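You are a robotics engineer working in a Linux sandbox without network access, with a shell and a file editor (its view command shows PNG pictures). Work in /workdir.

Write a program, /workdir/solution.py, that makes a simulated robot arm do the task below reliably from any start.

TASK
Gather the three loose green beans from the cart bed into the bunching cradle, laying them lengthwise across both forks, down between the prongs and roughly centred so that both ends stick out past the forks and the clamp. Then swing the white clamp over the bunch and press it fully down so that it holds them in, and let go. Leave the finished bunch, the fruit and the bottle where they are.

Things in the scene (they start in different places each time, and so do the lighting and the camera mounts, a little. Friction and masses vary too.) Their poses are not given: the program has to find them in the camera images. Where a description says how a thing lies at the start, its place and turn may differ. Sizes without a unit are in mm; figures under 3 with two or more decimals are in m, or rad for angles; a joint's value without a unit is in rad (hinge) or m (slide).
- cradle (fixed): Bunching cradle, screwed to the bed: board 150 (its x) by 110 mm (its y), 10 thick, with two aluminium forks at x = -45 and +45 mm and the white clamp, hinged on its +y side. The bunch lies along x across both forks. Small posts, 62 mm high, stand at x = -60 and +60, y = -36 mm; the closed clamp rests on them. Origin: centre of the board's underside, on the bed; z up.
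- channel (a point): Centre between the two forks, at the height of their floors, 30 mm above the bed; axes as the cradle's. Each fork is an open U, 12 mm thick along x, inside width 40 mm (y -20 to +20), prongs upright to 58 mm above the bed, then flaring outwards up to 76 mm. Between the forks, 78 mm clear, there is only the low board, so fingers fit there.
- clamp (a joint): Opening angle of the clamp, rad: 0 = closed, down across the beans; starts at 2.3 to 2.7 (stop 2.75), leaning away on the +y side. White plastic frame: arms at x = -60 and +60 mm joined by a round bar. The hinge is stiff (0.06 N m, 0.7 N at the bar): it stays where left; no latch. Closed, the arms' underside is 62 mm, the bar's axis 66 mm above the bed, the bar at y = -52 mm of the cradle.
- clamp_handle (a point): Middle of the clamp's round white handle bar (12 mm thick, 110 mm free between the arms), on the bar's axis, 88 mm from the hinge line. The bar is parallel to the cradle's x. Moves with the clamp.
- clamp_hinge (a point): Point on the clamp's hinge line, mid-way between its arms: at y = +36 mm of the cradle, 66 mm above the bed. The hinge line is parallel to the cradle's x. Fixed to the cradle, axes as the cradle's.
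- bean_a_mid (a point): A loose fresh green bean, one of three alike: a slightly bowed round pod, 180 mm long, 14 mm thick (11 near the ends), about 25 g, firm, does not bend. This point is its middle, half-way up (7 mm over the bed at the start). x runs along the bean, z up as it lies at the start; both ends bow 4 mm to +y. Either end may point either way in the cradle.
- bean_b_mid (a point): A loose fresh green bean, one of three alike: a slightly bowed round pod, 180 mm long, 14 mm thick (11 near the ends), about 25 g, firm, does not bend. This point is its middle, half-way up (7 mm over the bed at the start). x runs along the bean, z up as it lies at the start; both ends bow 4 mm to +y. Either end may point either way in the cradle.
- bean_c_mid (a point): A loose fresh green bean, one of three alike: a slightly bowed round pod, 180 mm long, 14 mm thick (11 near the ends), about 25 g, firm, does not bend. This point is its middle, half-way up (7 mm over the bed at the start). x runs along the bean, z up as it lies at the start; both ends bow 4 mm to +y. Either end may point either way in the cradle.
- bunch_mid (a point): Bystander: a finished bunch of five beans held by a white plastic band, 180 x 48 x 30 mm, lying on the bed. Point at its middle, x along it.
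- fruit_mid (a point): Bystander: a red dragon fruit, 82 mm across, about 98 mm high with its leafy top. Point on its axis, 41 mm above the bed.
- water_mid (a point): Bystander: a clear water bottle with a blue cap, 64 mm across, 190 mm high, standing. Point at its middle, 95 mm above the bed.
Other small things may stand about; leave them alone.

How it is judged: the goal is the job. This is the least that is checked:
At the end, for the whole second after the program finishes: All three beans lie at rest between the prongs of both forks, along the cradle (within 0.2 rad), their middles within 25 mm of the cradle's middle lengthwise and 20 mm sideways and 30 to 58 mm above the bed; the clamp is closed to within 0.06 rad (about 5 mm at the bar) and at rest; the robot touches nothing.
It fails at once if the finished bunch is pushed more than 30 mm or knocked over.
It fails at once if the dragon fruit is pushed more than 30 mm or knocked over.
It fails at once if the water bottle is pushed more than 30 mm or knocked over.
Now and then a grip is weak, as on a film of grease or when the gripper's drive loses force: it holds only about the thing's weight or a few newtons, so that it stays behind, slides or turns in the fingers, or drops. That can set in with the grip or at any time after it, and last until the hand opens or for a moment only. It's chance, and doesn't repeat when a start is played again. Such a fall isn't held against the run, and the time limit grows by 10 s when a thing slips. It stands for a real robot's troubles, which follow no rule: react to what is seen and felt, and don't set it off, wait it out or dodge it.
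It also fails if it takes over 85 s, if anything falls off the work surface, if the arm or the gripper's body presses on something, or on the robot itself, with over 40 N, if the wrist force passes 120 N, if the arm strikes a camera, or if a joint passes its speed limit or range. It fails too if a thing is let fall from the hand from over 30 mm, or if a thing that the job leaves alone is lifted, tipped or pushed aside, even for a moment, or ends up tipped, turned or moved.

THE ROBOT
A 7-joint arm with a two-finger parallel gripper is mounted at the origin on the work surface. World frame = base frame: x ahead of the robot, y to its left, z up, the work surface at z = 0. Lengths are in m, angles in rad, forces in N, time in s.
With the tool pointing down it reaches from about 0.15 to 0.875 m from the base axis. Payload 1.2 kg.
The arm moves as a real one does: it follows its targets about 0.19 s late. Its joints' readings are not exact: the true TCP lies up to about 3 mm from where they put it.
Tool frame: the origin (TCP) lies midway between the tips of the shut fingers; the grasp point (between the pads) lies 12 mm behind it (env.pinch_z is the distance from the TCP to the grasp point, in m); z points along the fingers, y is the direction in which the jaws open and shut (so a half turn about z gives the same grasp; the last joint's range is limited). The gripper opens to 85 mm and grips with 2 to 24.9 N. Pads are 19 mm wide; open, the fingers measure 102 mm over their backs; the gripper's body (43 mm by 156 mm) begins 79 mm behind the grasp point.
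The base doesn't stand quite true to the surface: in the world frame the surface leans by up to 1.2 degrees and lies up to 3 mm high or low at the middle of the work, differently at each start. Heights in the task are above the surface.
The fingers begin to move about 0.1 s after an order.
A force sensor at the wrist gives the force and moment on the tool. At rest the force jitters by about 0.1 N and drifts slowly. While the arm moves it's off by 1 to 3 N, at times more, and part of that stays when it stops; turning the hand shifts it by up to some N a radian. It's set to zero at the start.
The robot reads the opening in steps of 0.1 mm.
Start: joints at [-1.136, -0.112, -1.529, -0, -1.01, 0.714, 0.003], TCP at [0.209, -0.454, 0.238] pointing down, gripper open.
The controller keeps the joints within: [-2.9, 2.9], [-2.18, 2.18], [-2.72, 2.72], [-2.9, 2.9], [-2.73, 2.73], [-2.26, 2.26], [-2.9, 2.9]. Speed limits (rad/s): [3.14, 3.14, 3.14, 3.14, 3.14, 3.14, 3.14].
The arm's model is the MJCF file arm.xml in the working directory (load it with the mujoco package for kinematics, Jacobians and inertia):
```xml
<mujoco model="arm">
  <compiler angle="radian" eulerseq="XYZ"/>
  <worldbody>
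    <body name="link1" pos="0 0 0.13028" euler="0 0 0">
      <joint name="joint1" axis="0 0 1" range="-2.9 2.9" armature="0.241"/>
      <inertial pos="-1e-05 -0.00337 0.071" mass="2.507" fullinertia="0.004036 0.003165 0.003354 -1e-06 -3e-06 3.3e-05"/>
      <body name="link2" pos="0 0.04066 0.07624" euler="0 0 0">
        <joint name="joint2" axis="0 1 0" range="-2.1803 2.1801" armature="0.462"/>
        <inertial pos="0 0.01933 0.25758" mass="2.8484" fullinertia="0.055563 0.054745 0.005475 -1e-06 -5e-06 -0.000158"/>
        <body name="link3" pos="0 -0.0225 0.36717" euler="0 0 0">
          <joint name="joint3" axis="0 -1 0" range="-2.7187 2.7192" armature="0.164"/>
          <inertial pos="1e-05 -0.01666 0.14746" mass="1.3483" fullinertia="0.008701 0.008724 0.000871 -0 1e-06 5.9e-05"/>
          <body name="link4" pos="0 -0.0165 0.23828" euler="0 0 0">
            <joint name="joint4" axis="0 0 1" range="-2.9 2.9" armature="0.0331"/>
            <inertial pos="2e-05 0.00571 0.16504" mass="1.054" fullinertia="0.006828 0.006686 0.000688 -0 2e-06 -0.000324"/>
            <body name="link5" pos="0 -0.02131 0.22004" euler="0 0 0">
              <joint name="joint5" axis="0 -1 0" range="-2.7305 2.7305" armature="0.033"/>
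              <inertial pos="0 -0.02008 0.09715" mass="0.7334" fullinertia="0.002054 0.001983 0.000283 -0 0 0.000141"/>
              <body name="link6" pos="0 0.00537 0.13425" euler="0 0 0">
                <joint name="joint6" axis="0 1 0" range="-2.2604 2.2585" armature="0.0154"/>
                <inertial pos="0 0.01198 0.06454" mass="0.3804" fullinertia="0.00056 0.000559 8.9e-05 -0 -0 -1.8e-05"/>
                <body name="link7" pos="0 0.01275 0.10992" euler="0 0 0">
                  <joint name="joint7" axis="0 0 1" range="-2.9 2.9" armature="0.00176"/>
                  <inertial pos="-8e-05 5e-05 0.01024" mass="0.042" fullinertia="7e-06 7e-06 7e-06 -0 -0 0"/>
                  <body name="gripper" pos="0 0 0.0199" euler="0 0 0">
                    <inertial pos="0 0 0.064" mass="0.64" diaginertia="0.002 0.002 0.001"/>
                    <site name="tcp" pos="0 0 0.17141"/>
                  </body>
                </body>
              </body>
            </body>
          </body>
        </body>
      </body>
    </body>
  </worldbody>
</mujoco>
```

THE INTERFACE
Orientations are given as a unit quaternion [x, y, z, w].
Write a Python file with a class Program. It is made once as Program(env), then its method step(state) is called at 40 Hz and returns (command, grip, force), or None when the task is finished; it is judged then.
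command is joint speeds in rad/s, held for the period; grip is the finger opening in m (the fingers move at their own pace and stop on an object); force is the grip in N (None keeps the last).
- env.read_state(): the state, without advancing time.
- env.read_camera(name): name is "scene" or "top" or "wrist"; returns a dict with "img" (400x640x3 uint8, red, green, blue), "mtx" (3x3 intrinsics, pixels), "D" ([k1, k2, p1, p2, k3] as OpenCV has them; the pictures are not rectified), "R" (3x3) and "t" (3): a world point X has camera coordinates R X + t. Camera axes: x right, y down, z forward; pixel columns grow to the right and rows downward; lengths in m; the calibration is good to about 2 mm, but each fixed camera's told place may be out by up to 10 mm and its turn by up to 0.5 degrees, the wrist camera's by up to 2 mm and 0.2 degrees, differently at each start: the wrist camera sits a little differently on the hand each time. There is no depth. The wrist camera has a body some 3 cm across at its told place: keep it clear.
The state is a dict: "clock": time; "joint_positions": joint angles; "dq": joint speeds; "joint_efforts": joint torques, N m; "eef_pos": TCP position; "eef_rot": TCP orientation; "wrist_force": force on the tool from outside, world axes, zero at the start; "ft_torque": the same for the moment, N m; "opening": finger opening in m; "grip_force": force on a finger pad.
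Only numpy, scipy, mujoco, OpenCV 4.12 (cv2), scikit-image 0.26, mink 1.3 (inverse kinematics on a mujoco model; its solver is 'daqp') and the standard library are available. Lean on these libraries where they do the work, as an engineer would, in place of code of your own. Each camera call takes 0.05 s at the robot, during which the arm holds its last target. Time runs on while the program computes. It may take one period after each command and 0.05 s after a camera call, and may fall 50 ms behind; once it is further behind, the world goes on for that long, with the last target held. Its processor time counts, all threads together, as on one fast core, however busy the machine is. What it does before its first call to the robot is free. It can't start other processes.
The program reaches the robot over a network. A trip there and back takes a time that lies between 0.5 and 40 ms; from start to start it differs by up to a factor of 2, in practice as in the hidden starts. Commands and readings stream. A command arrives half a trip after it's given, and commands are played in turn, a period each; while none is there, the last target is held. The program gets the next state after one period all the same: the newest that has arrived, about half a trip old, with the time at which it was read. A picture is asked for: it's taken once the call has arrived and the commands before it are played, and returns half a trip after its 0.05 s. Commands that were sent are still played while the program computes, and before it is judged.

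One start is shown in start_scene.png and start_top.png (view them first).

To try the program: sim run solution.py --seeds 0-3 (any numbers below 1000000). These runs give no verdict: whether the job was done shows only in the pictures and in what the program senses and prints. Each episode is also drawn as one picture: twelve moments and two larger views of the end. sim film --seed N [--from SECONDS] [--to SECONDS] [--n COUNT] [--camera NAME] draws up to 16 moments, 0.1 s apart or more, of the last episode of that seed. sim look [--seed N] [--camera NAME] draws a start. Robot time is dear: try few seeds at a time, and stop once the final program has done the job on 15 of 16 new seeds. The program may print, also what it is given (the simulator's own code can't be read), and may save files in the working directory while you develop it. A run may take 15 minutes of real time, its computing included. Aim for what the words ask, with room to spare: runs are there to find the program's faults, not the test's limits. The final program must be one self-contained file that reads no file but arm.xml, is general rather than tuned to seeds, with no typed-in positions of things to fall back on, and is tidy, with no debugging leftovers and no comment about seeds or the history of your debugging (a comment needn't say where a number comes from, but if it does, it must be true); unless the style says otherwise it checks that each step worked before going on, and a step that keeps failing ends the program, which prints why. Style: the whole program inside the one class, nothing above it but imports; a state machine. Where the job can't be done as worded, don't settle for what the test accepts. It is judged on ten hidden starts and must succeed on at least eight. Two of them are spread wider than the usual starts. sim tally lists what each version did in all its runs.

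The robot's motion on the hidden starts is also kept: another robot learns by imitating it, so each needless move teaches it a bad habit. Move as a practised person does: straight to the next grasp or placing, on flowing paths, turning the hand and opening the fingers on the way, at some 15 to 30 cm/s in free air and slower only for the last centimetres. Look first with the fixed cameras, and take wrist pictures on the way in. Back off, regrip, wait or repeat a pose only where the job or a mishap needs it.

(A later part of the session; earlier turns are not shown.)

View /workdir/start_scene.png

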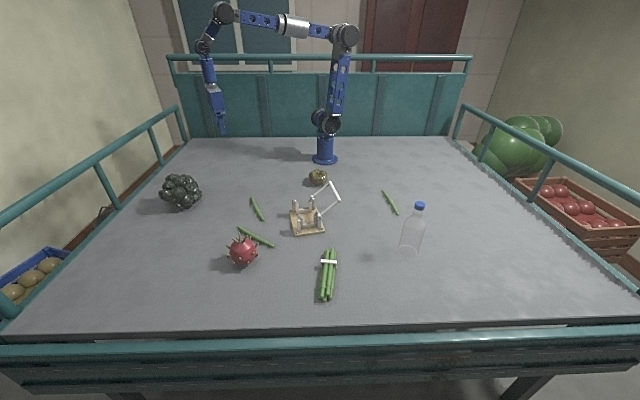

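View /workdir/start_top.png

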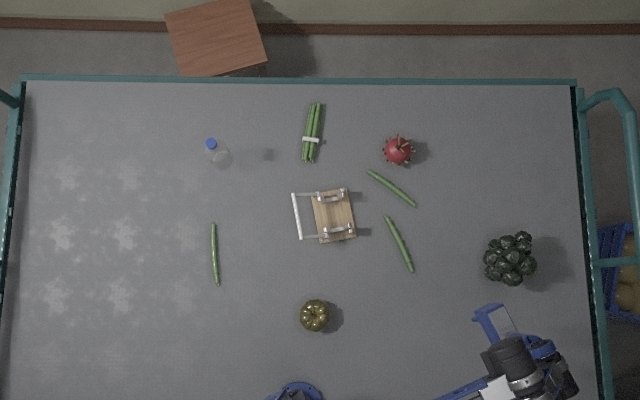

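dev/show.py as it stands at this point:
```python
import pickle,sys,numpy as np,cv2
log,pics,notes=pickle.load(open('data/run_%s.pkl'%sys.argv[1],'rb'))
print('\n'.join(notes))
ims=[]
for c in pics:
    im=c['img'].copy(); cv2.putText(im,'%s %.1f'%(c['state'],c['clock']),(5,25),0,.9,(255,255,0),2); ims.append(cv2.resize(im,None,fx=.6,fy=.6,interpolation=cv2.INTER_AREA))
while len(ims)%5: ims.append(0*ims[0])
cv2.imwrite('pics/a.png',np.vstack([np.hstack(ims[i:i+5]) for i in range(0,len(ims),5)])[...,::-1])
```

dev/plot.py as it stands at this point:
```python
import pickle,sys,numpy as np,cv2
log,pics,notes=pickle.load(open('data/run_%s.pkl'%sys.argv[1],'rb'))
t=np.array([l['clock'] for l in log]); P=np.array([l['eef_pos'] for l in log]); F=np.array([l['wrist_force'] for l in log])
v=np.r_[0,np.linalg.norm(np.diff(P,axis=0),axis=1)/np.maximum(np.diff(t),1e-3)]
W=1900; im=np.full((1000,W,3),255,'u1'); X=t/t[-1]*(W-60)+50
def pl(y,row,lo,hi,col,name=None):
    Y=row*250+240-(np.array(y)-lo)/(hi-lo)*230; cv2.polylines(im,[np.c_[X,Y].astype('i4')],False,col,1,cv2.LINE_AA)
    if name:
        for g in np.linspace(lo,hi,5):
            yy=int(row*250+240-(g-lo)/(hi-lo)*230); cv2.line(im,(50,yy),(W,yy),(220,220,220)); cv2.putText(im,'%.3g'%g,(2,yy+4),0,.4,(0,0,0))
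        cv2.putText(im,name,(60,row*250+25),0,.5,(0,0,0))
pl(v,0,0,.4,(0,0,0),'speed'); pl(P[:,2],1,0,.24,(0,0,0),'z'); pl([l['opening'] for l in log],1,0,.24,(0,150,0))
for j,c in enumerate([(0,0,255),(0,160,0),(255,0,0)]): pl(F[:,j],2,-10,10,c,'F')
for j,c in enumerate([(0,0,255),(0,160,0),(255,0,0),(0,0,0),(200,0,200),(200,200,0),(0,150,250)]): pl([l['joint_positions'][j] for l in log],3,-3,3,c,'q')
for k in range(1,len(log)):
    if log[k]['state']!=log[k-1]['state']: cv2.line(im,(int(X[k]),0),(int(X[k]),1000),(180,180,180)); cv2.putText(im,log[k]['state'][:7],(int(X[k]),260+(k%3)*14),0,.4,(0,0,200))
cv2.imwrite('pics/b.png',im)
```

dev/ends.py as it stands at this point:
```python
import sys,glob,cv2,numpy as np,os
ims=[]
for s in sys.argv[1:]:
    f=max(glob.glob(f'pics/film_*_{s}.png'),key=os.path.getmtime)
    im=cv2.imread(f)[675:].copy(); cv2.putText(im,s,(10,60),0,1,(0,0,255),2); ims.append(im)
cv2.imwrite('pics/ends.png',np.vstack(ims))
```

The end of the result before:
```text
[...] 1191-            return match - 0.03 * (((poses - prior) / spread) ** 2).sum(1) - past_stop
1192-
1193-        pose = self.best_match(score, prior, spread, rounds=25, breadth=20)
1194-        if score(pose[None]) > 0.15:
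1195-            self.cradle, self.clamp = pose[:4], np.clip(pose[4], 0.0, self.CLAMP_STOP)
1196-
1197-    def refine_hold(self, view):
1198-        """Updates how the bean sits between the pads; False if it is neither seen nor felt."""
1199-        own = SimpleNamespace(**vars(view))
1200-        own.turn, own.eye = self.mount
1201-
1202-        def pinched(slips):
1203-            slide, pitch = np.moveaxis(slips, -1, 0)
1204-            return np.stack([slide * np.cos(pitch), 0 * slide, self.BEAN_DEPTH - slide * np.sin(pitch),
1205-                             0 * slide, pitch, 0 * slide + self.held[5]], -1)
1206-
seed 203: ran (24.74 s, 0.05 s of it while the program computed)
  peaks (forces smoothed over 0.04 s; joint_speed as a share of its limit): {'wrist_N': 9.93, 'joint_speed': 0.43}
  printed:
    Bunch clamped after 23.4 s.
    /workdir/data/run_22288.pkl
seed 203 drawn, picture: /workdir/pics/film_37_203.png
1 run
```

```bash
cd /workdir && python dev/show.py 22288 | tail -9; python dev/plot.py 22288; wc -l solution.py
```

View /workdir/pics/b.png

```text
18.09 -> reach_clamp err [-0.2 -1.  -0.3] F [ 0.9 -0.2  0.5] op 16.0
18.09   bar [ 0.     -0.1923  0.25  ]
18.97   laid True 0.0116
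18.97   clamp 2.53 2.46
19.60 -> grip_clamp err [ 0.3 -1.1  2.4] F [ 1.5 -0.2 -0.2] op 40.0
20.00 -> swing err [-0.6 -1.7 -1.5] F [ 0.1 -1.  -1.9] op 11.8
22.23 -> let_go err [-0.4 -2.2  4.4] F [-1.6 -1.   7.1] op 11.8
23.35   clamp 0.00 0.00
23.35 -> done err [-0.1  0.4 -2.7] F [ 0.3 -0.8  0. ] op 20.0
1233 solution.py
```

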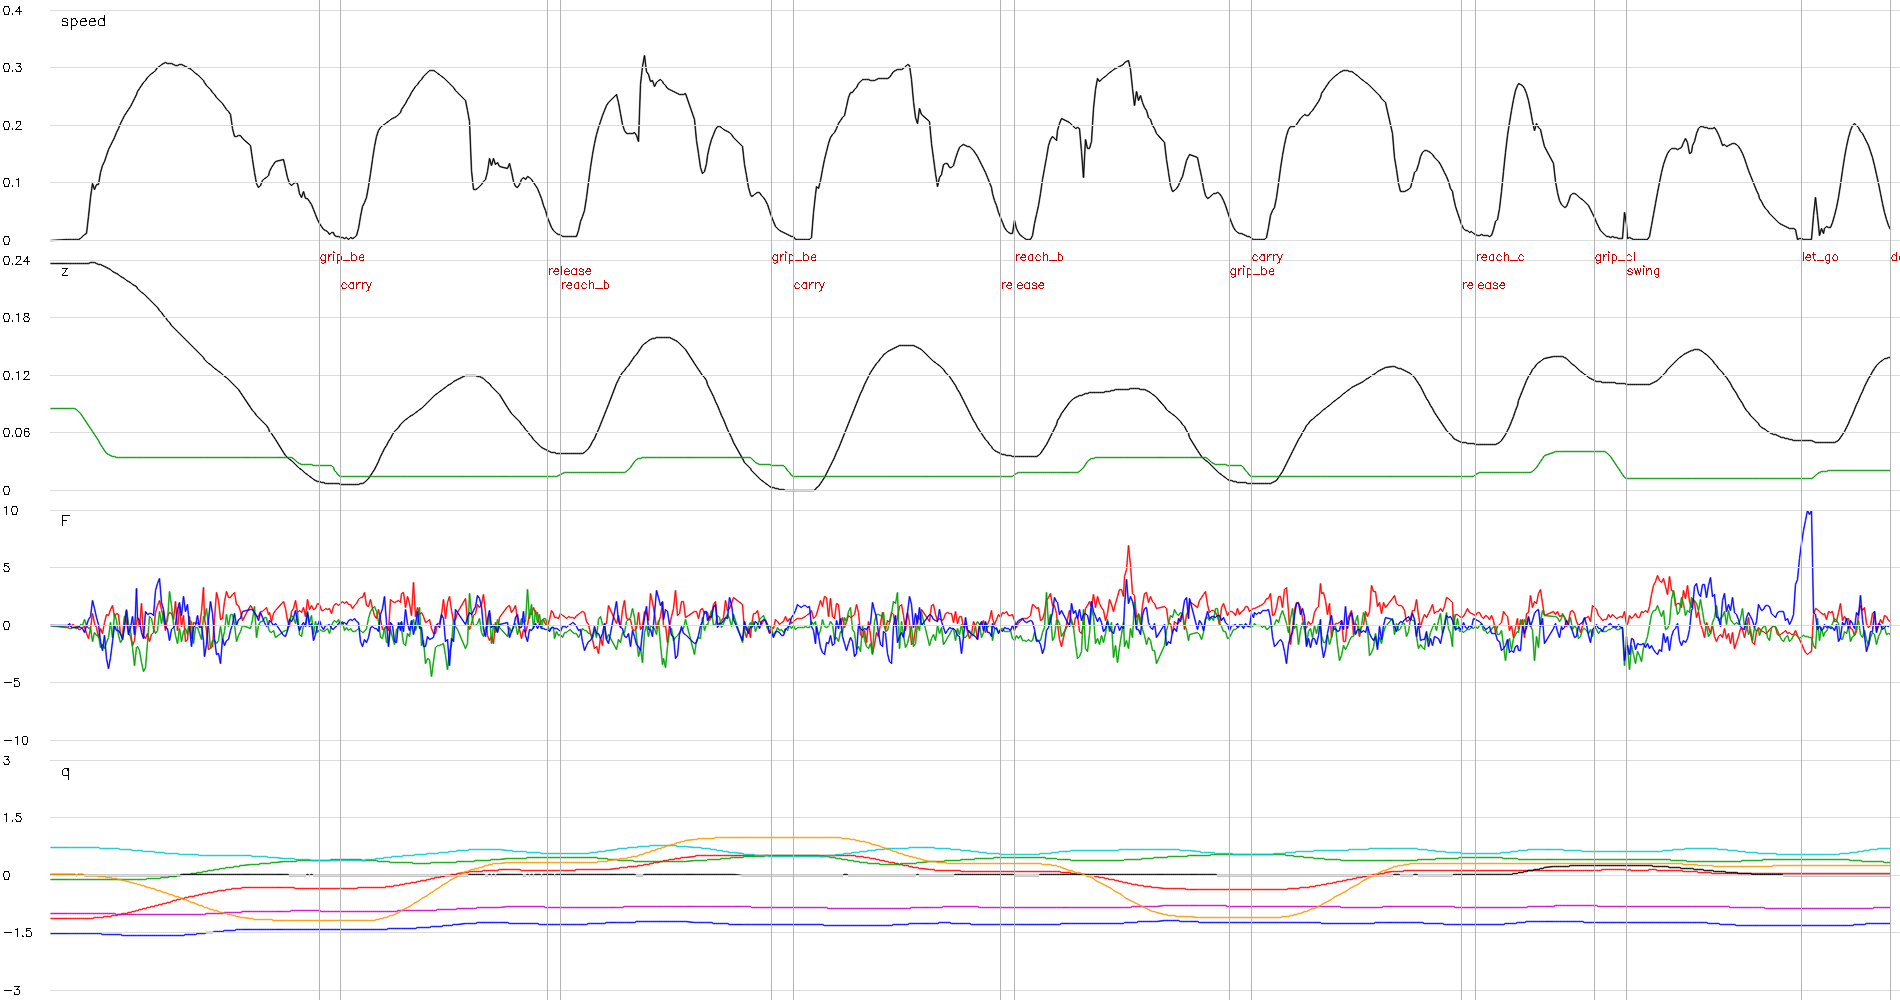

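```bash
cd /workdir && sim run solution.py --seeds 300-303 | grep -v drawn; python dev/ends.py 300 301 302 303
```

View /workdir/pics/ends.png

```text
seed 300: ran (23.46 s, 0.07 s of it while the program computed)
  peaks (forces smoothed over 0.04 s; joint_speed as a share of its limit): {'wrist_N': 12.27, 'joint_speed': 0.55}
  printed:
    Bunch clamped after 22.1 s.
seed 301: ran (25.14 s, 0.07 s of it while the program computed)
  peaks (forces smoothed over 0.04 s; joint_speed as a share of its limit): {'wrist_N': 11.14, 'joint_speed': 0.46}
  printed:
    Bunch clamped after 23.8 s.
seed 302: ran (25.32 s, 0.06 s of it while the program computed)
  peaks (forces smoothed over 0.04 s; joint_speed as a share of its limit): {'wrist_N': 11.69, 'joint_speed': 0.54}
  printed:
    Bunch clamped after 23.9 s.
seed 303: ran (26.71 s, 0.07 s of it while the program computed)
  peaks (forces smoothed over 0.04 s; joint_speed as a share of its limit): {'wrist_N': 10.62, 'joint_speed': 0.47}
  printed:
    3.0 s, carry: the bean slipped out
    Bunch clamped after 25.3 s.
4 run
```

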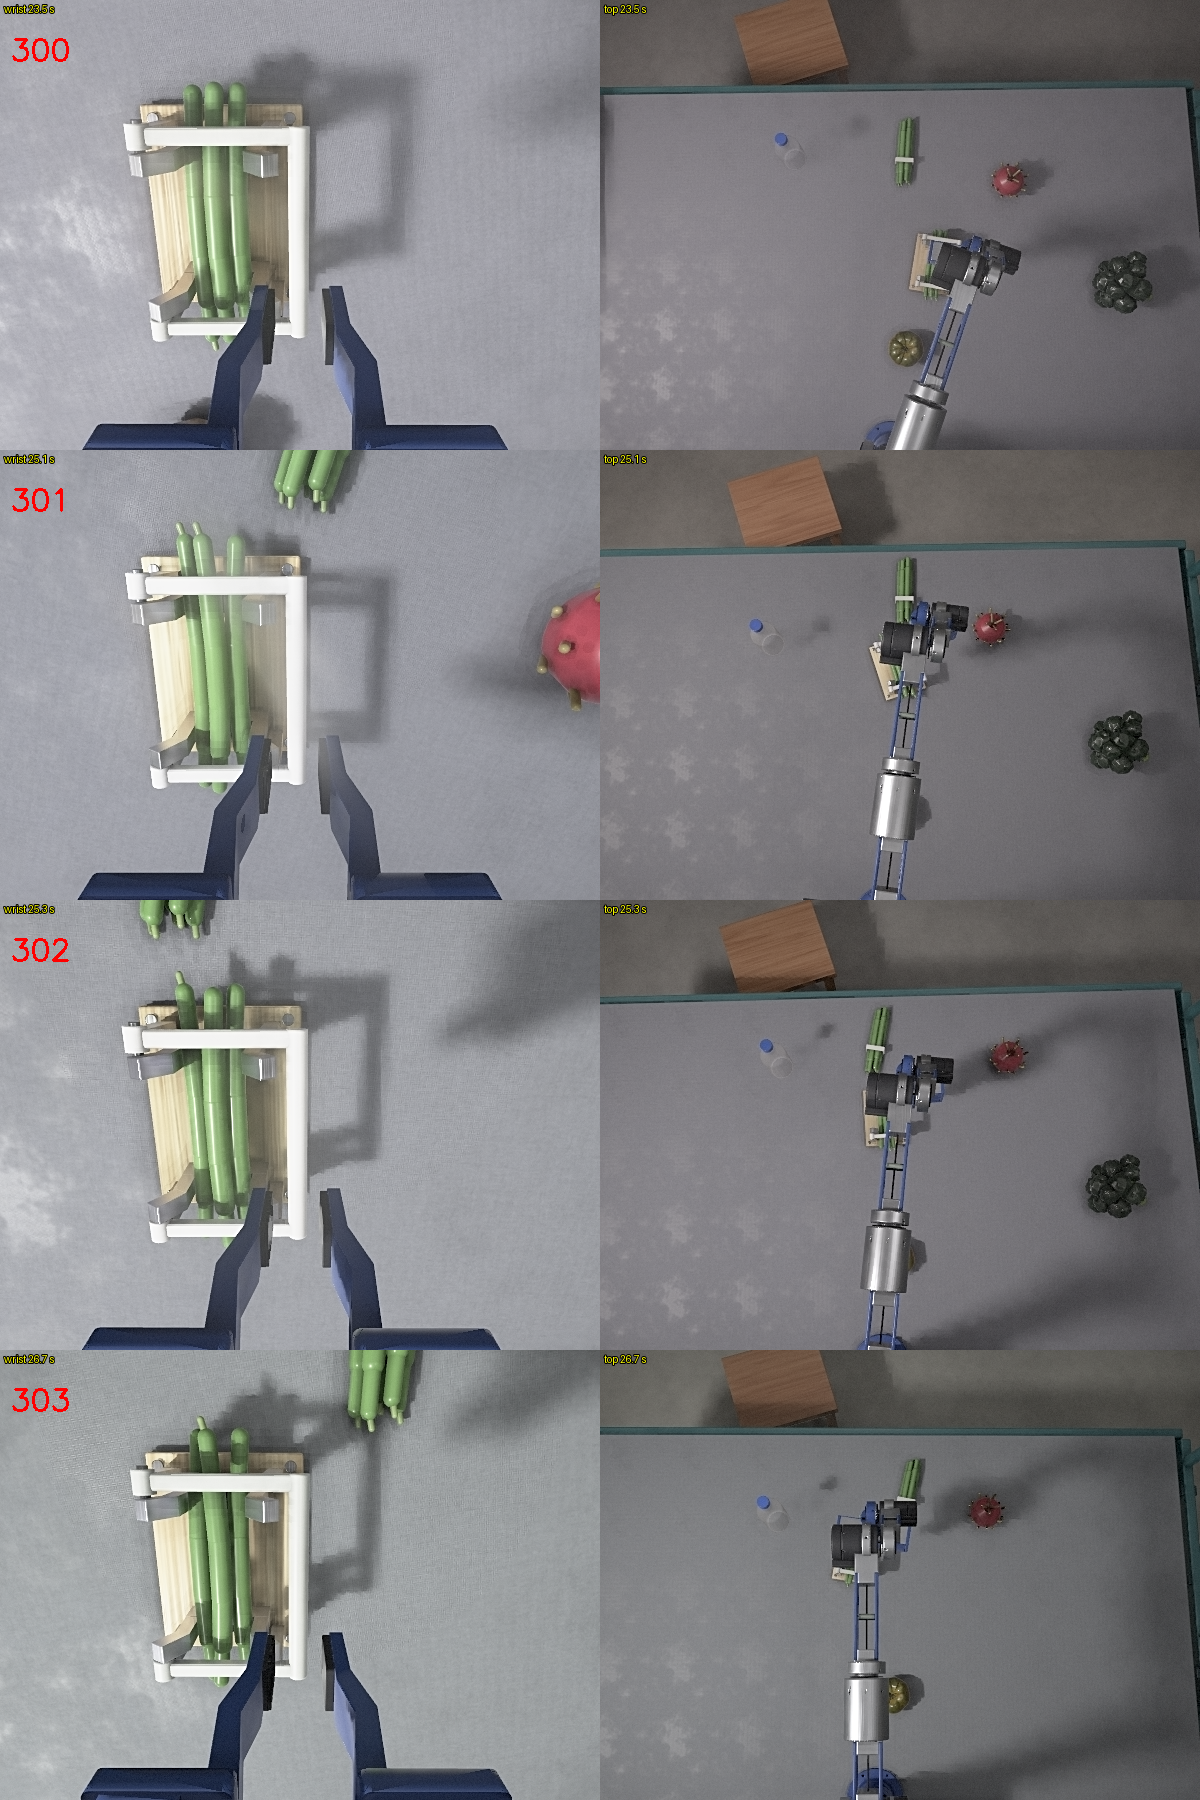

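```bash
cd /workdir && sim run solution.py --seeds 304-307 | grep -v drawn; python dev/ends.py 304 305 306 307
```

View /workdir/pics/ends.png

```text
seed 304: ran (26.1 s, 0.07 s of it while the program computed)
  peaks (forces smoothed over 0.04 s; joint_speed as a share of its limit): {'wrist_N': 10.28, 'joint_speed': 0.37}
  printed:
    Bunch clamped after 24.7 s.
seed 305: ran (25.02 s, 0.06 s of it while the program computed)
  peaks (forces smoothed over 0.04 s; joint_speed as a share of its limit): {'wrist_N': 11.74, 'joint_speed': 0.41}
  printed:
    Bunch clamped after 23.6 s.
seed 306: ran (25.32 s, 0.08 s of it while the program computed)
  peaks (forces smoothed over 0.04 s; joint_speed as a share of its limit): {'wrist_N': 10.92, 'joint_speed': 0.23}
  printed:
    Bunch clamped after 23.9 s.
seed 307: ran (24.8 s, 0.07 s of it while the program computed)
  peaks (forces smoothed over 0.04 s; joint_speed as a share of its limit): {'wrist_N': 8.7, 'joint_speed': 0.48}
  printed:
    Bunch clamped after 23.4 s.
4 run
```

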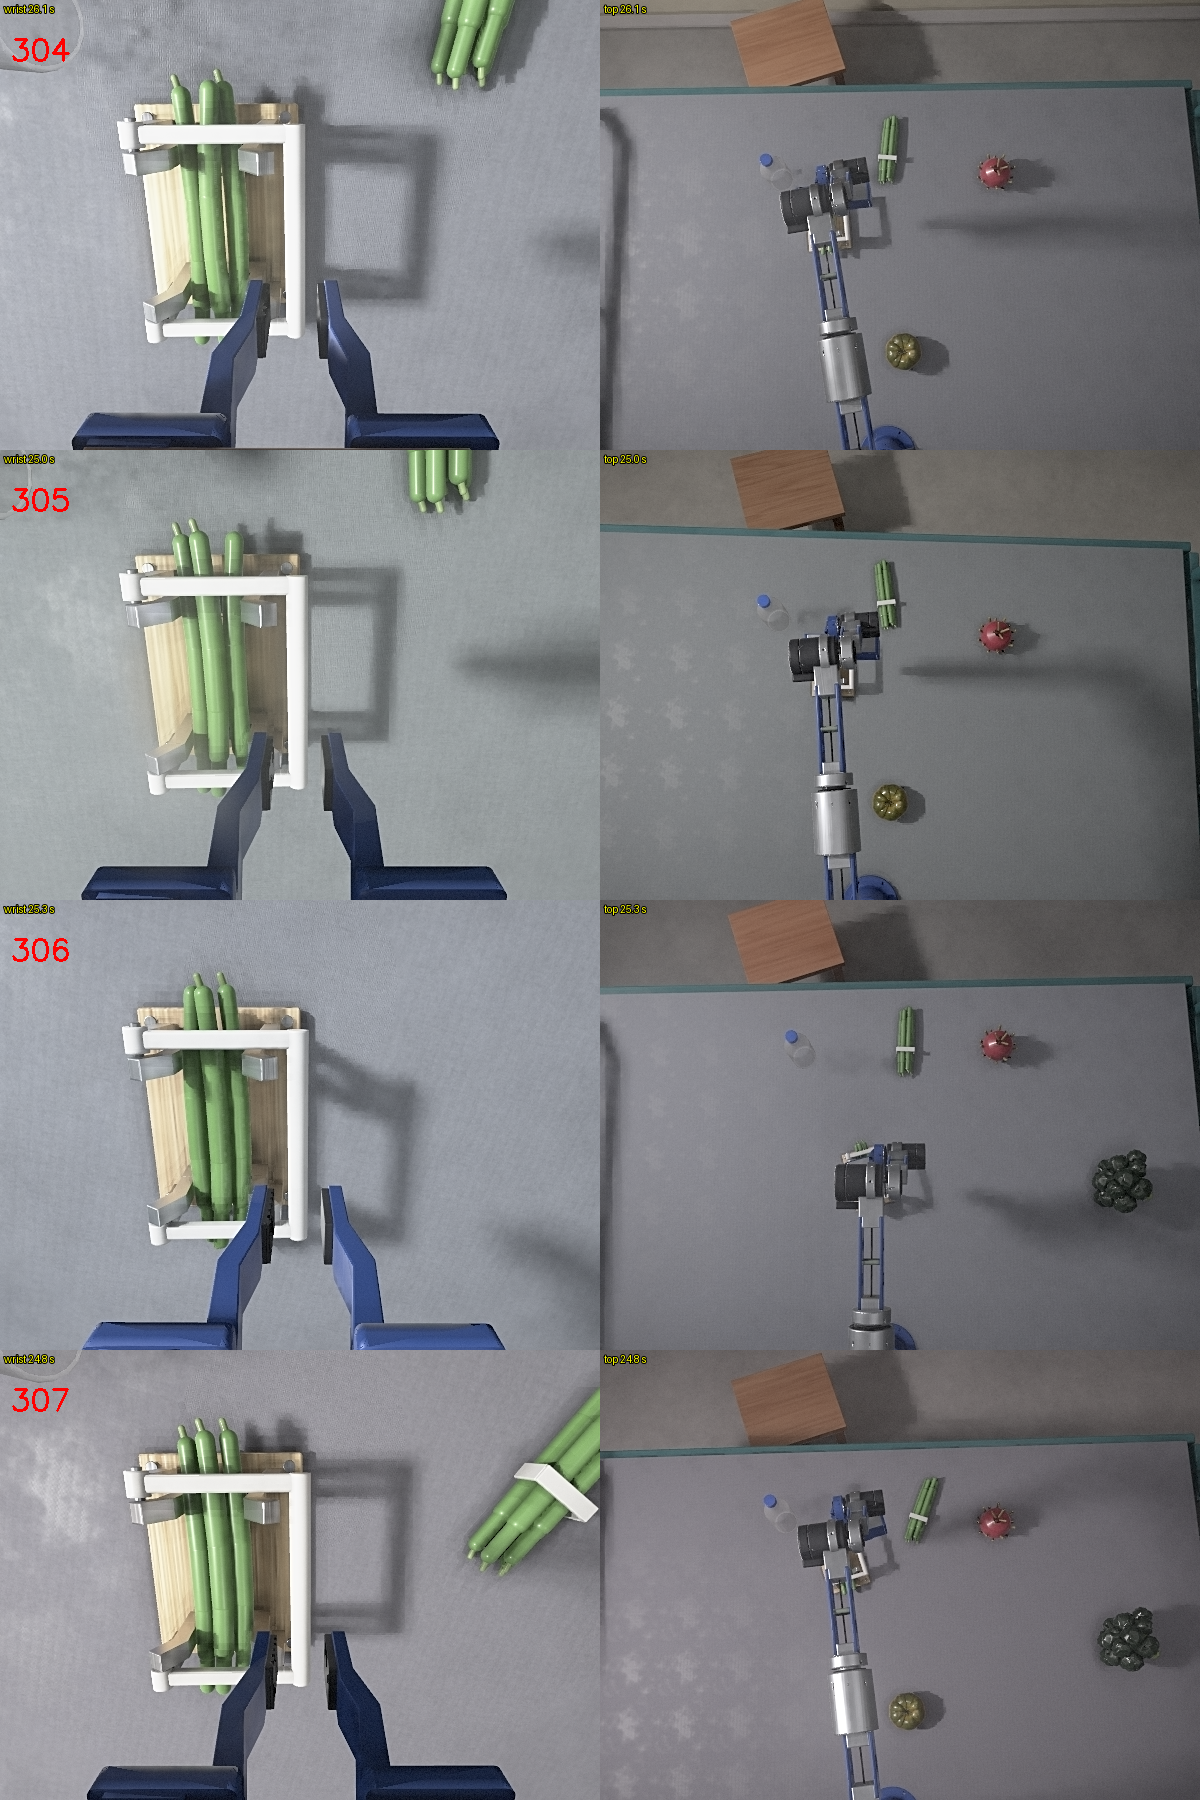

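```bash
cd /workdir && sim run solution.py --seeds 308-311 | grep -v drawn; python dev/ends.py 308 309 310 311
```

View /workdir/pics/ends.png

```text
seed 308: ran (25.92 s, 0.06 s of it while the program computed)
  peaks (forces smoothed over 0.04 s; joint_speed as a share of its limit): {'wrist_N': 10.89, 'joint_speed': 0.48}
  printed:
    Bunch clamped after 24.5 s.
seed 309: ran (25.97 s, 0.06 s of it while the program computed)
  peaks (forces smoothed over 0.04 s; joint_speed as a share of its limit): {'wrist_N': 11.77, 'joint_speed': 0.26}
  printed:
    Bunch clamped after 24.6 s.
seed 310: ran (34.96 s, 0.21 s of it while the program computed)
  peaks (forces smoothed over 0.04 s; joint_speed as a share of its limit): {'wrist_N': 10.83, 'joint_speed': 0.38}
  printed:
    9.5 s, grip_bean: the fingers missed the bean
    Bunch clamped after 33.6 s.
seed 311: ran (25.53 s, 0.06 s of it while the program computed)
  peaks (forces smoothed over 0.04 s; joint_speed as a share of its limit): {'wrist_N': 11.26, 'joint_speed': 0.41}
  printed:
    Bunch clamped after 24.1 s.
4 run
```

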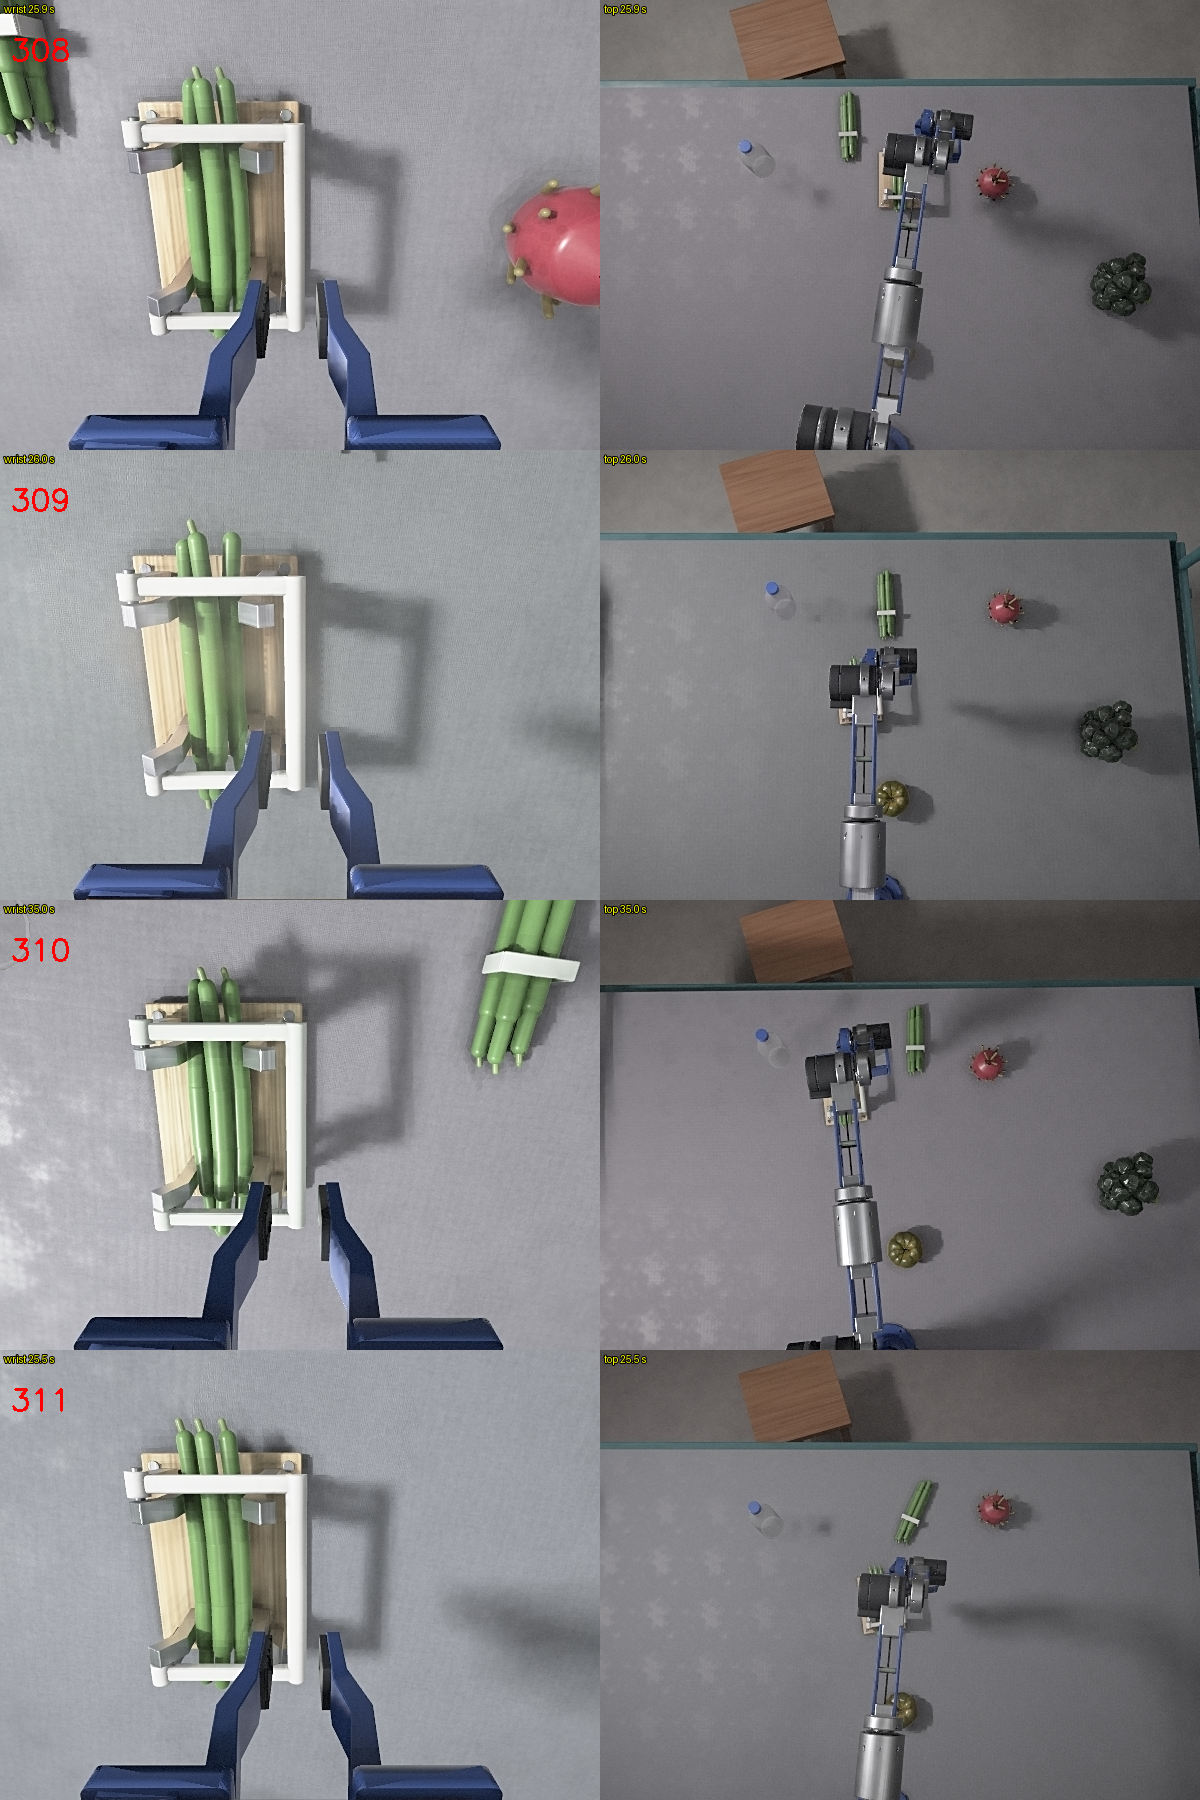

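```bash
cd /workdir && sim film --seed 310 --from 7.6 --to 10.0 --n 12 --camera wrist; sim film --seed 310 --from 8 --to 23 --n 16 --camera scene
```

```text
picture: /workdir/pics/part_3_310.png
picture: /workdir/pics/part_4_310.png
```

View /workdir/pics/part_3_310.png

View /workdir/pics/part_4_310.png

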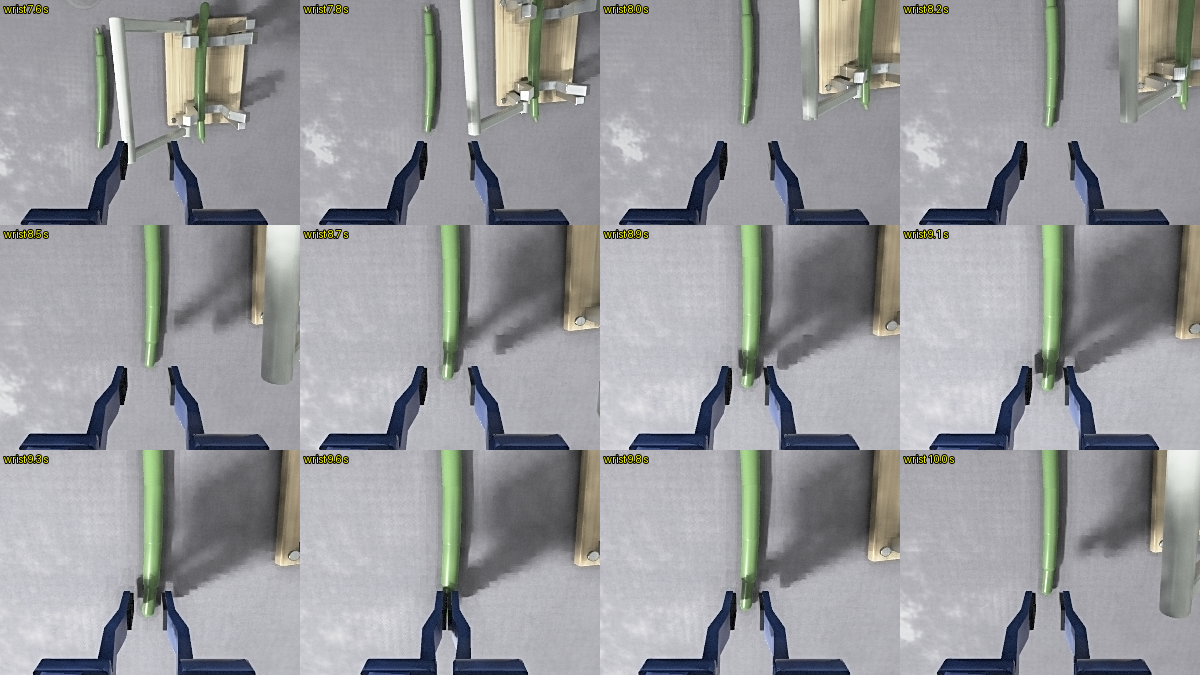

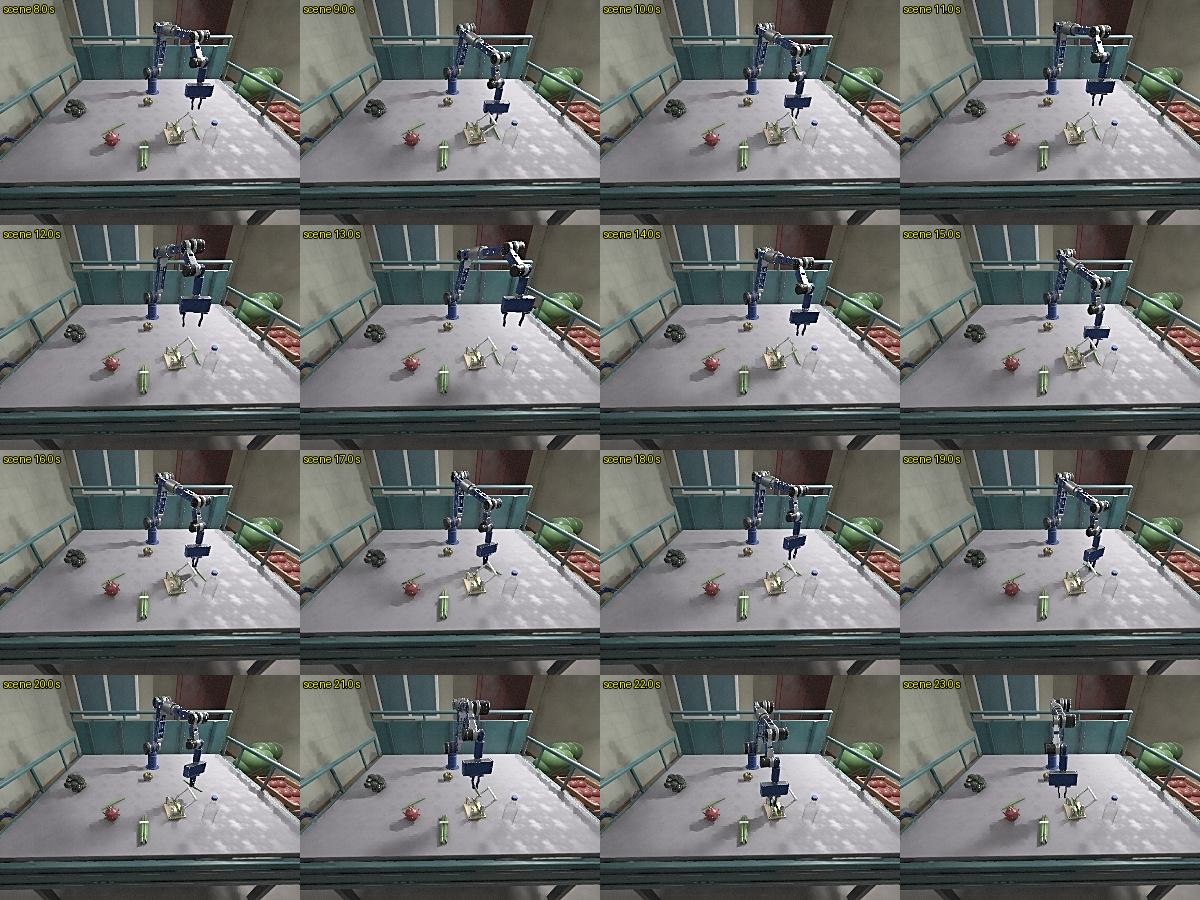

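```bash
cd /workdir && sim run dev/dbg.py --seeds 310 | tee /tmp/o.txt; P=$(grep -o 'run_[0-9]*' /tmp/o.txt | cut -c5-); python dev/show.py $P | head -60
```

View /workdir/pics/a.png

```text
seed 310: ran (37.89 s, 0.27 s of it while the program computed)
  peaks (forces smoothed over 0.04 s; joint_speed as a share of its limit): {'wrist_N': 10.87, 'joint_speed': 0.38}
  printed:
    3.8 s, carry: the bean slipped out
    12.3 s, grip_bean: the fingers missed the bean
    Bunch clamped after 36.5 s.
    /workdir/data/run_9741.pkl
seed 310 drawn, picture: /workdir/pics/film_50_310.png
1 run
0.00 -> reach_bean err [-1.9  0.7 -2.8] F [0. 0. 0.] op 84.6
0.00   grasp [0.     1.0472 0.    ]
2.17   bean True [ 0.4702 -0.2278  0.0111  1.0697  0.0003 -0.0038] z 0.102
2.62   bean True [ 0.4695 -0.2281  0.0107  1.0666  0.0003 -0.0038] z 0.051
3.12 -> grip_bean err [-0.1 -0.1  2.6] F [-2.6 -0.9  0. ] op 26.0
3.40 -> carry err [-0.8  0.5 -1. ] F [-1.8 -0.5  1.4] op 13.6
3.40   stance [0.     0.1328 0.    ]
3.77 -> search err [ -8.6 -10.3 -32.9] F [-4.7 -0.9 -2.4] op 4.8
4.78 -> reach_bean err [-0.2 -0.2 -2.8] F [-1.7 -0.8 -0.6] op 20.0
4.78   grasp [0.     1.0472 0.    ]
5.23   bean True [ 0.4663 -0.2267  0.0102  1.0671  0.0002 -0.0037] z 0.132
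5.69   bean True [ 0.4661 -0.2266  0.0101  1.0666  0.0006 -0.0038] z 0.055
6.20 -> grip_bean err [0.3 0.2 2.8] F [-2.5 -0.4 -0.7] op 26.0
6.47 -> carry err [-0.7  0.5 -1. ] F [-2.  -0.8  1.4] op 13.6
6.47   stance [0.     0.1328 0.    ]
8.35   cradle 1 [ 0.6515  0.1208 -0.0026  0.1205] at [-0.0369 -0.0391  0.1246]
8.35   held True [-0.0001  0.      0.0055  0.      0.0003 -0.0038] [-0.0006  0.0002  0.0051 -0.0017  0.0032 -0.0035]
8.88   cradle 2 [ 0.6511  0.1206 -0.0035  0.1215] at [-0.0007  0.0115  0.0995]
8.88   held True [-0.0006  0.0002  0.0051 -0.0017  0.0032 -0.0035] [-0.0006  0.0003  0.0045 -0.004   0.0049 -0.0035]
9.49 -> release err [-0.4 -1.3  2.6] F [-0.9 -0.8 -0.1] op 13.6
9.67 -> reach_bean err [-0.1 -0.9  0.1] F [-1.7 -0.3 -0.1] op 16.0
9.67   grasp [-0.073  0.     0.   ]
10.27   laid True 0.0132
10.90   bean True [ 0.6078  0.2699  0.0021 -0.0008  0.      0.0039] z 0.144
11.55   bean True [0.612  0.2691 0.0106 0.0045 0.     0.0041] z 0.052
12.00 -> grip_bean err [-2.6 -0.6  1.1] F [-1.5  0.4  0.3] op 26.1
12.32 -> search err [-1.3  0.1 -1.1] F [-1.3  0.5  0.2] op 5.5
13.50 -> inspect err [-0.2 -0.  -3. ] F [-1.3 -0.1 -0.1] op 20.0
15.88   tri True [0.604  0.272  0.0035 0.     0.     0.    ] [ 0.6091  0.2702  0.0005 -0.004   0.0119  0.0039]
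15.88 -> reach_bean err [-0.4  0.4 -0.3] F [-1.3  0.4 -0.2] op 84.6
15.88   grasp [-0.073 -0.004  0.   ]
18.02 -> grip_bean err [-0.2 -0.1  1.8] F [-0.9  0.4 -0.2] op 26.0
18.32 -> carry err [-0.7 -0.5 -0.8] F [-0.  -0.1  0.9] op 10.5
18.32   stance None
18.32 -> set_aside err [-0.7 -0.5 -0.8] F [-0.  -0.1  0.9] op 10.5
20.09 -> reach_bean err [-1.  -0.9 -1.9] F [-1.5  0.2  0.1] op 13.3
20.09   grasp [0.     0.4718 0.    ]
20.77   bean True [0.484  0.2759 0.0025 0.5554 0.0001 0.0037] z 0.073
21.38   bean True [ 0.4833  0.2754  0.0012  0.5555 -0.0003  0.0038] z 0.044
21.88 -> grip_bean err [-0.3 -0.1  2.6] F [-1.8  0.4  0.4] op 26.0
22.16 -> carry err [-0.8 -0.4 -0.5] F [-2.1  0.1  0.8] op 13.6
22.16   stance [0.     0.1215 0.    ]
23.58   cradle 3 [ 0.6514  0.1204 -0.0032  0.1224] at [-0.0337  0.0283  0.1967]
23.58   held True [ 0.0008  0.      0.005   0.     -0.002   0.0038] [-0.0006 -0.      0.0044 -0.0033 -0.085   0.0038]
24.82 -> release err [-0.1  0.1  2.6] F [-0.9  0.2 -0.7] op 13.6
24.99 -> reach_bean err [-0.1  0.1  0.1] F [-1.3  0.2  0.1] op 16.0
24.99   grasp [ 0.     -0.8508  0.    ]
25.62   laid True 0.0132
27.10   bean True [ 0.5772 -0.2796  0.0078 -0.8611  0.0001  0.0037] z 0.09
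27.53   bean True [ 0.5775 -0.2793  0.0085 -0.8594 -0.001   0.0037] z 0.05
28.03 -> grip_bean err [0.2 0.1 2.7] F [ 0.6  0.2 -0.4] op 26.0
28.31 -> carry err [-0.7  0.4 -0.9] F [-0.1 -0.1  1.1] op 13.6
28.31   stance [0.     0.1224 0.    ]
30.31   cradle 4 [ 0.6512  0.1206 -0.003   0.1257] at [-0.0131 -0.0391  0.136 ]
30.31   held True [ 0.0007  0.      0.0054  0.     -0.0011  0.0037] [ 0.0005  0.0001  0.0049  0.0014 -0.0008  0.0041]
31.26 -> release err [-0.8 -1.4  2.5] F [-1.6  0.1 -0. ] op 13.6
31.43 -> reach_clamp err [-0.2 -0.3  0. ] F [-1.3 -0.1  0.5] op 16.0
31.43   bar [0.     0.1257 0.    ]
32.36   laid True 0.0132
32.36   clamp 2.47 2.47
```

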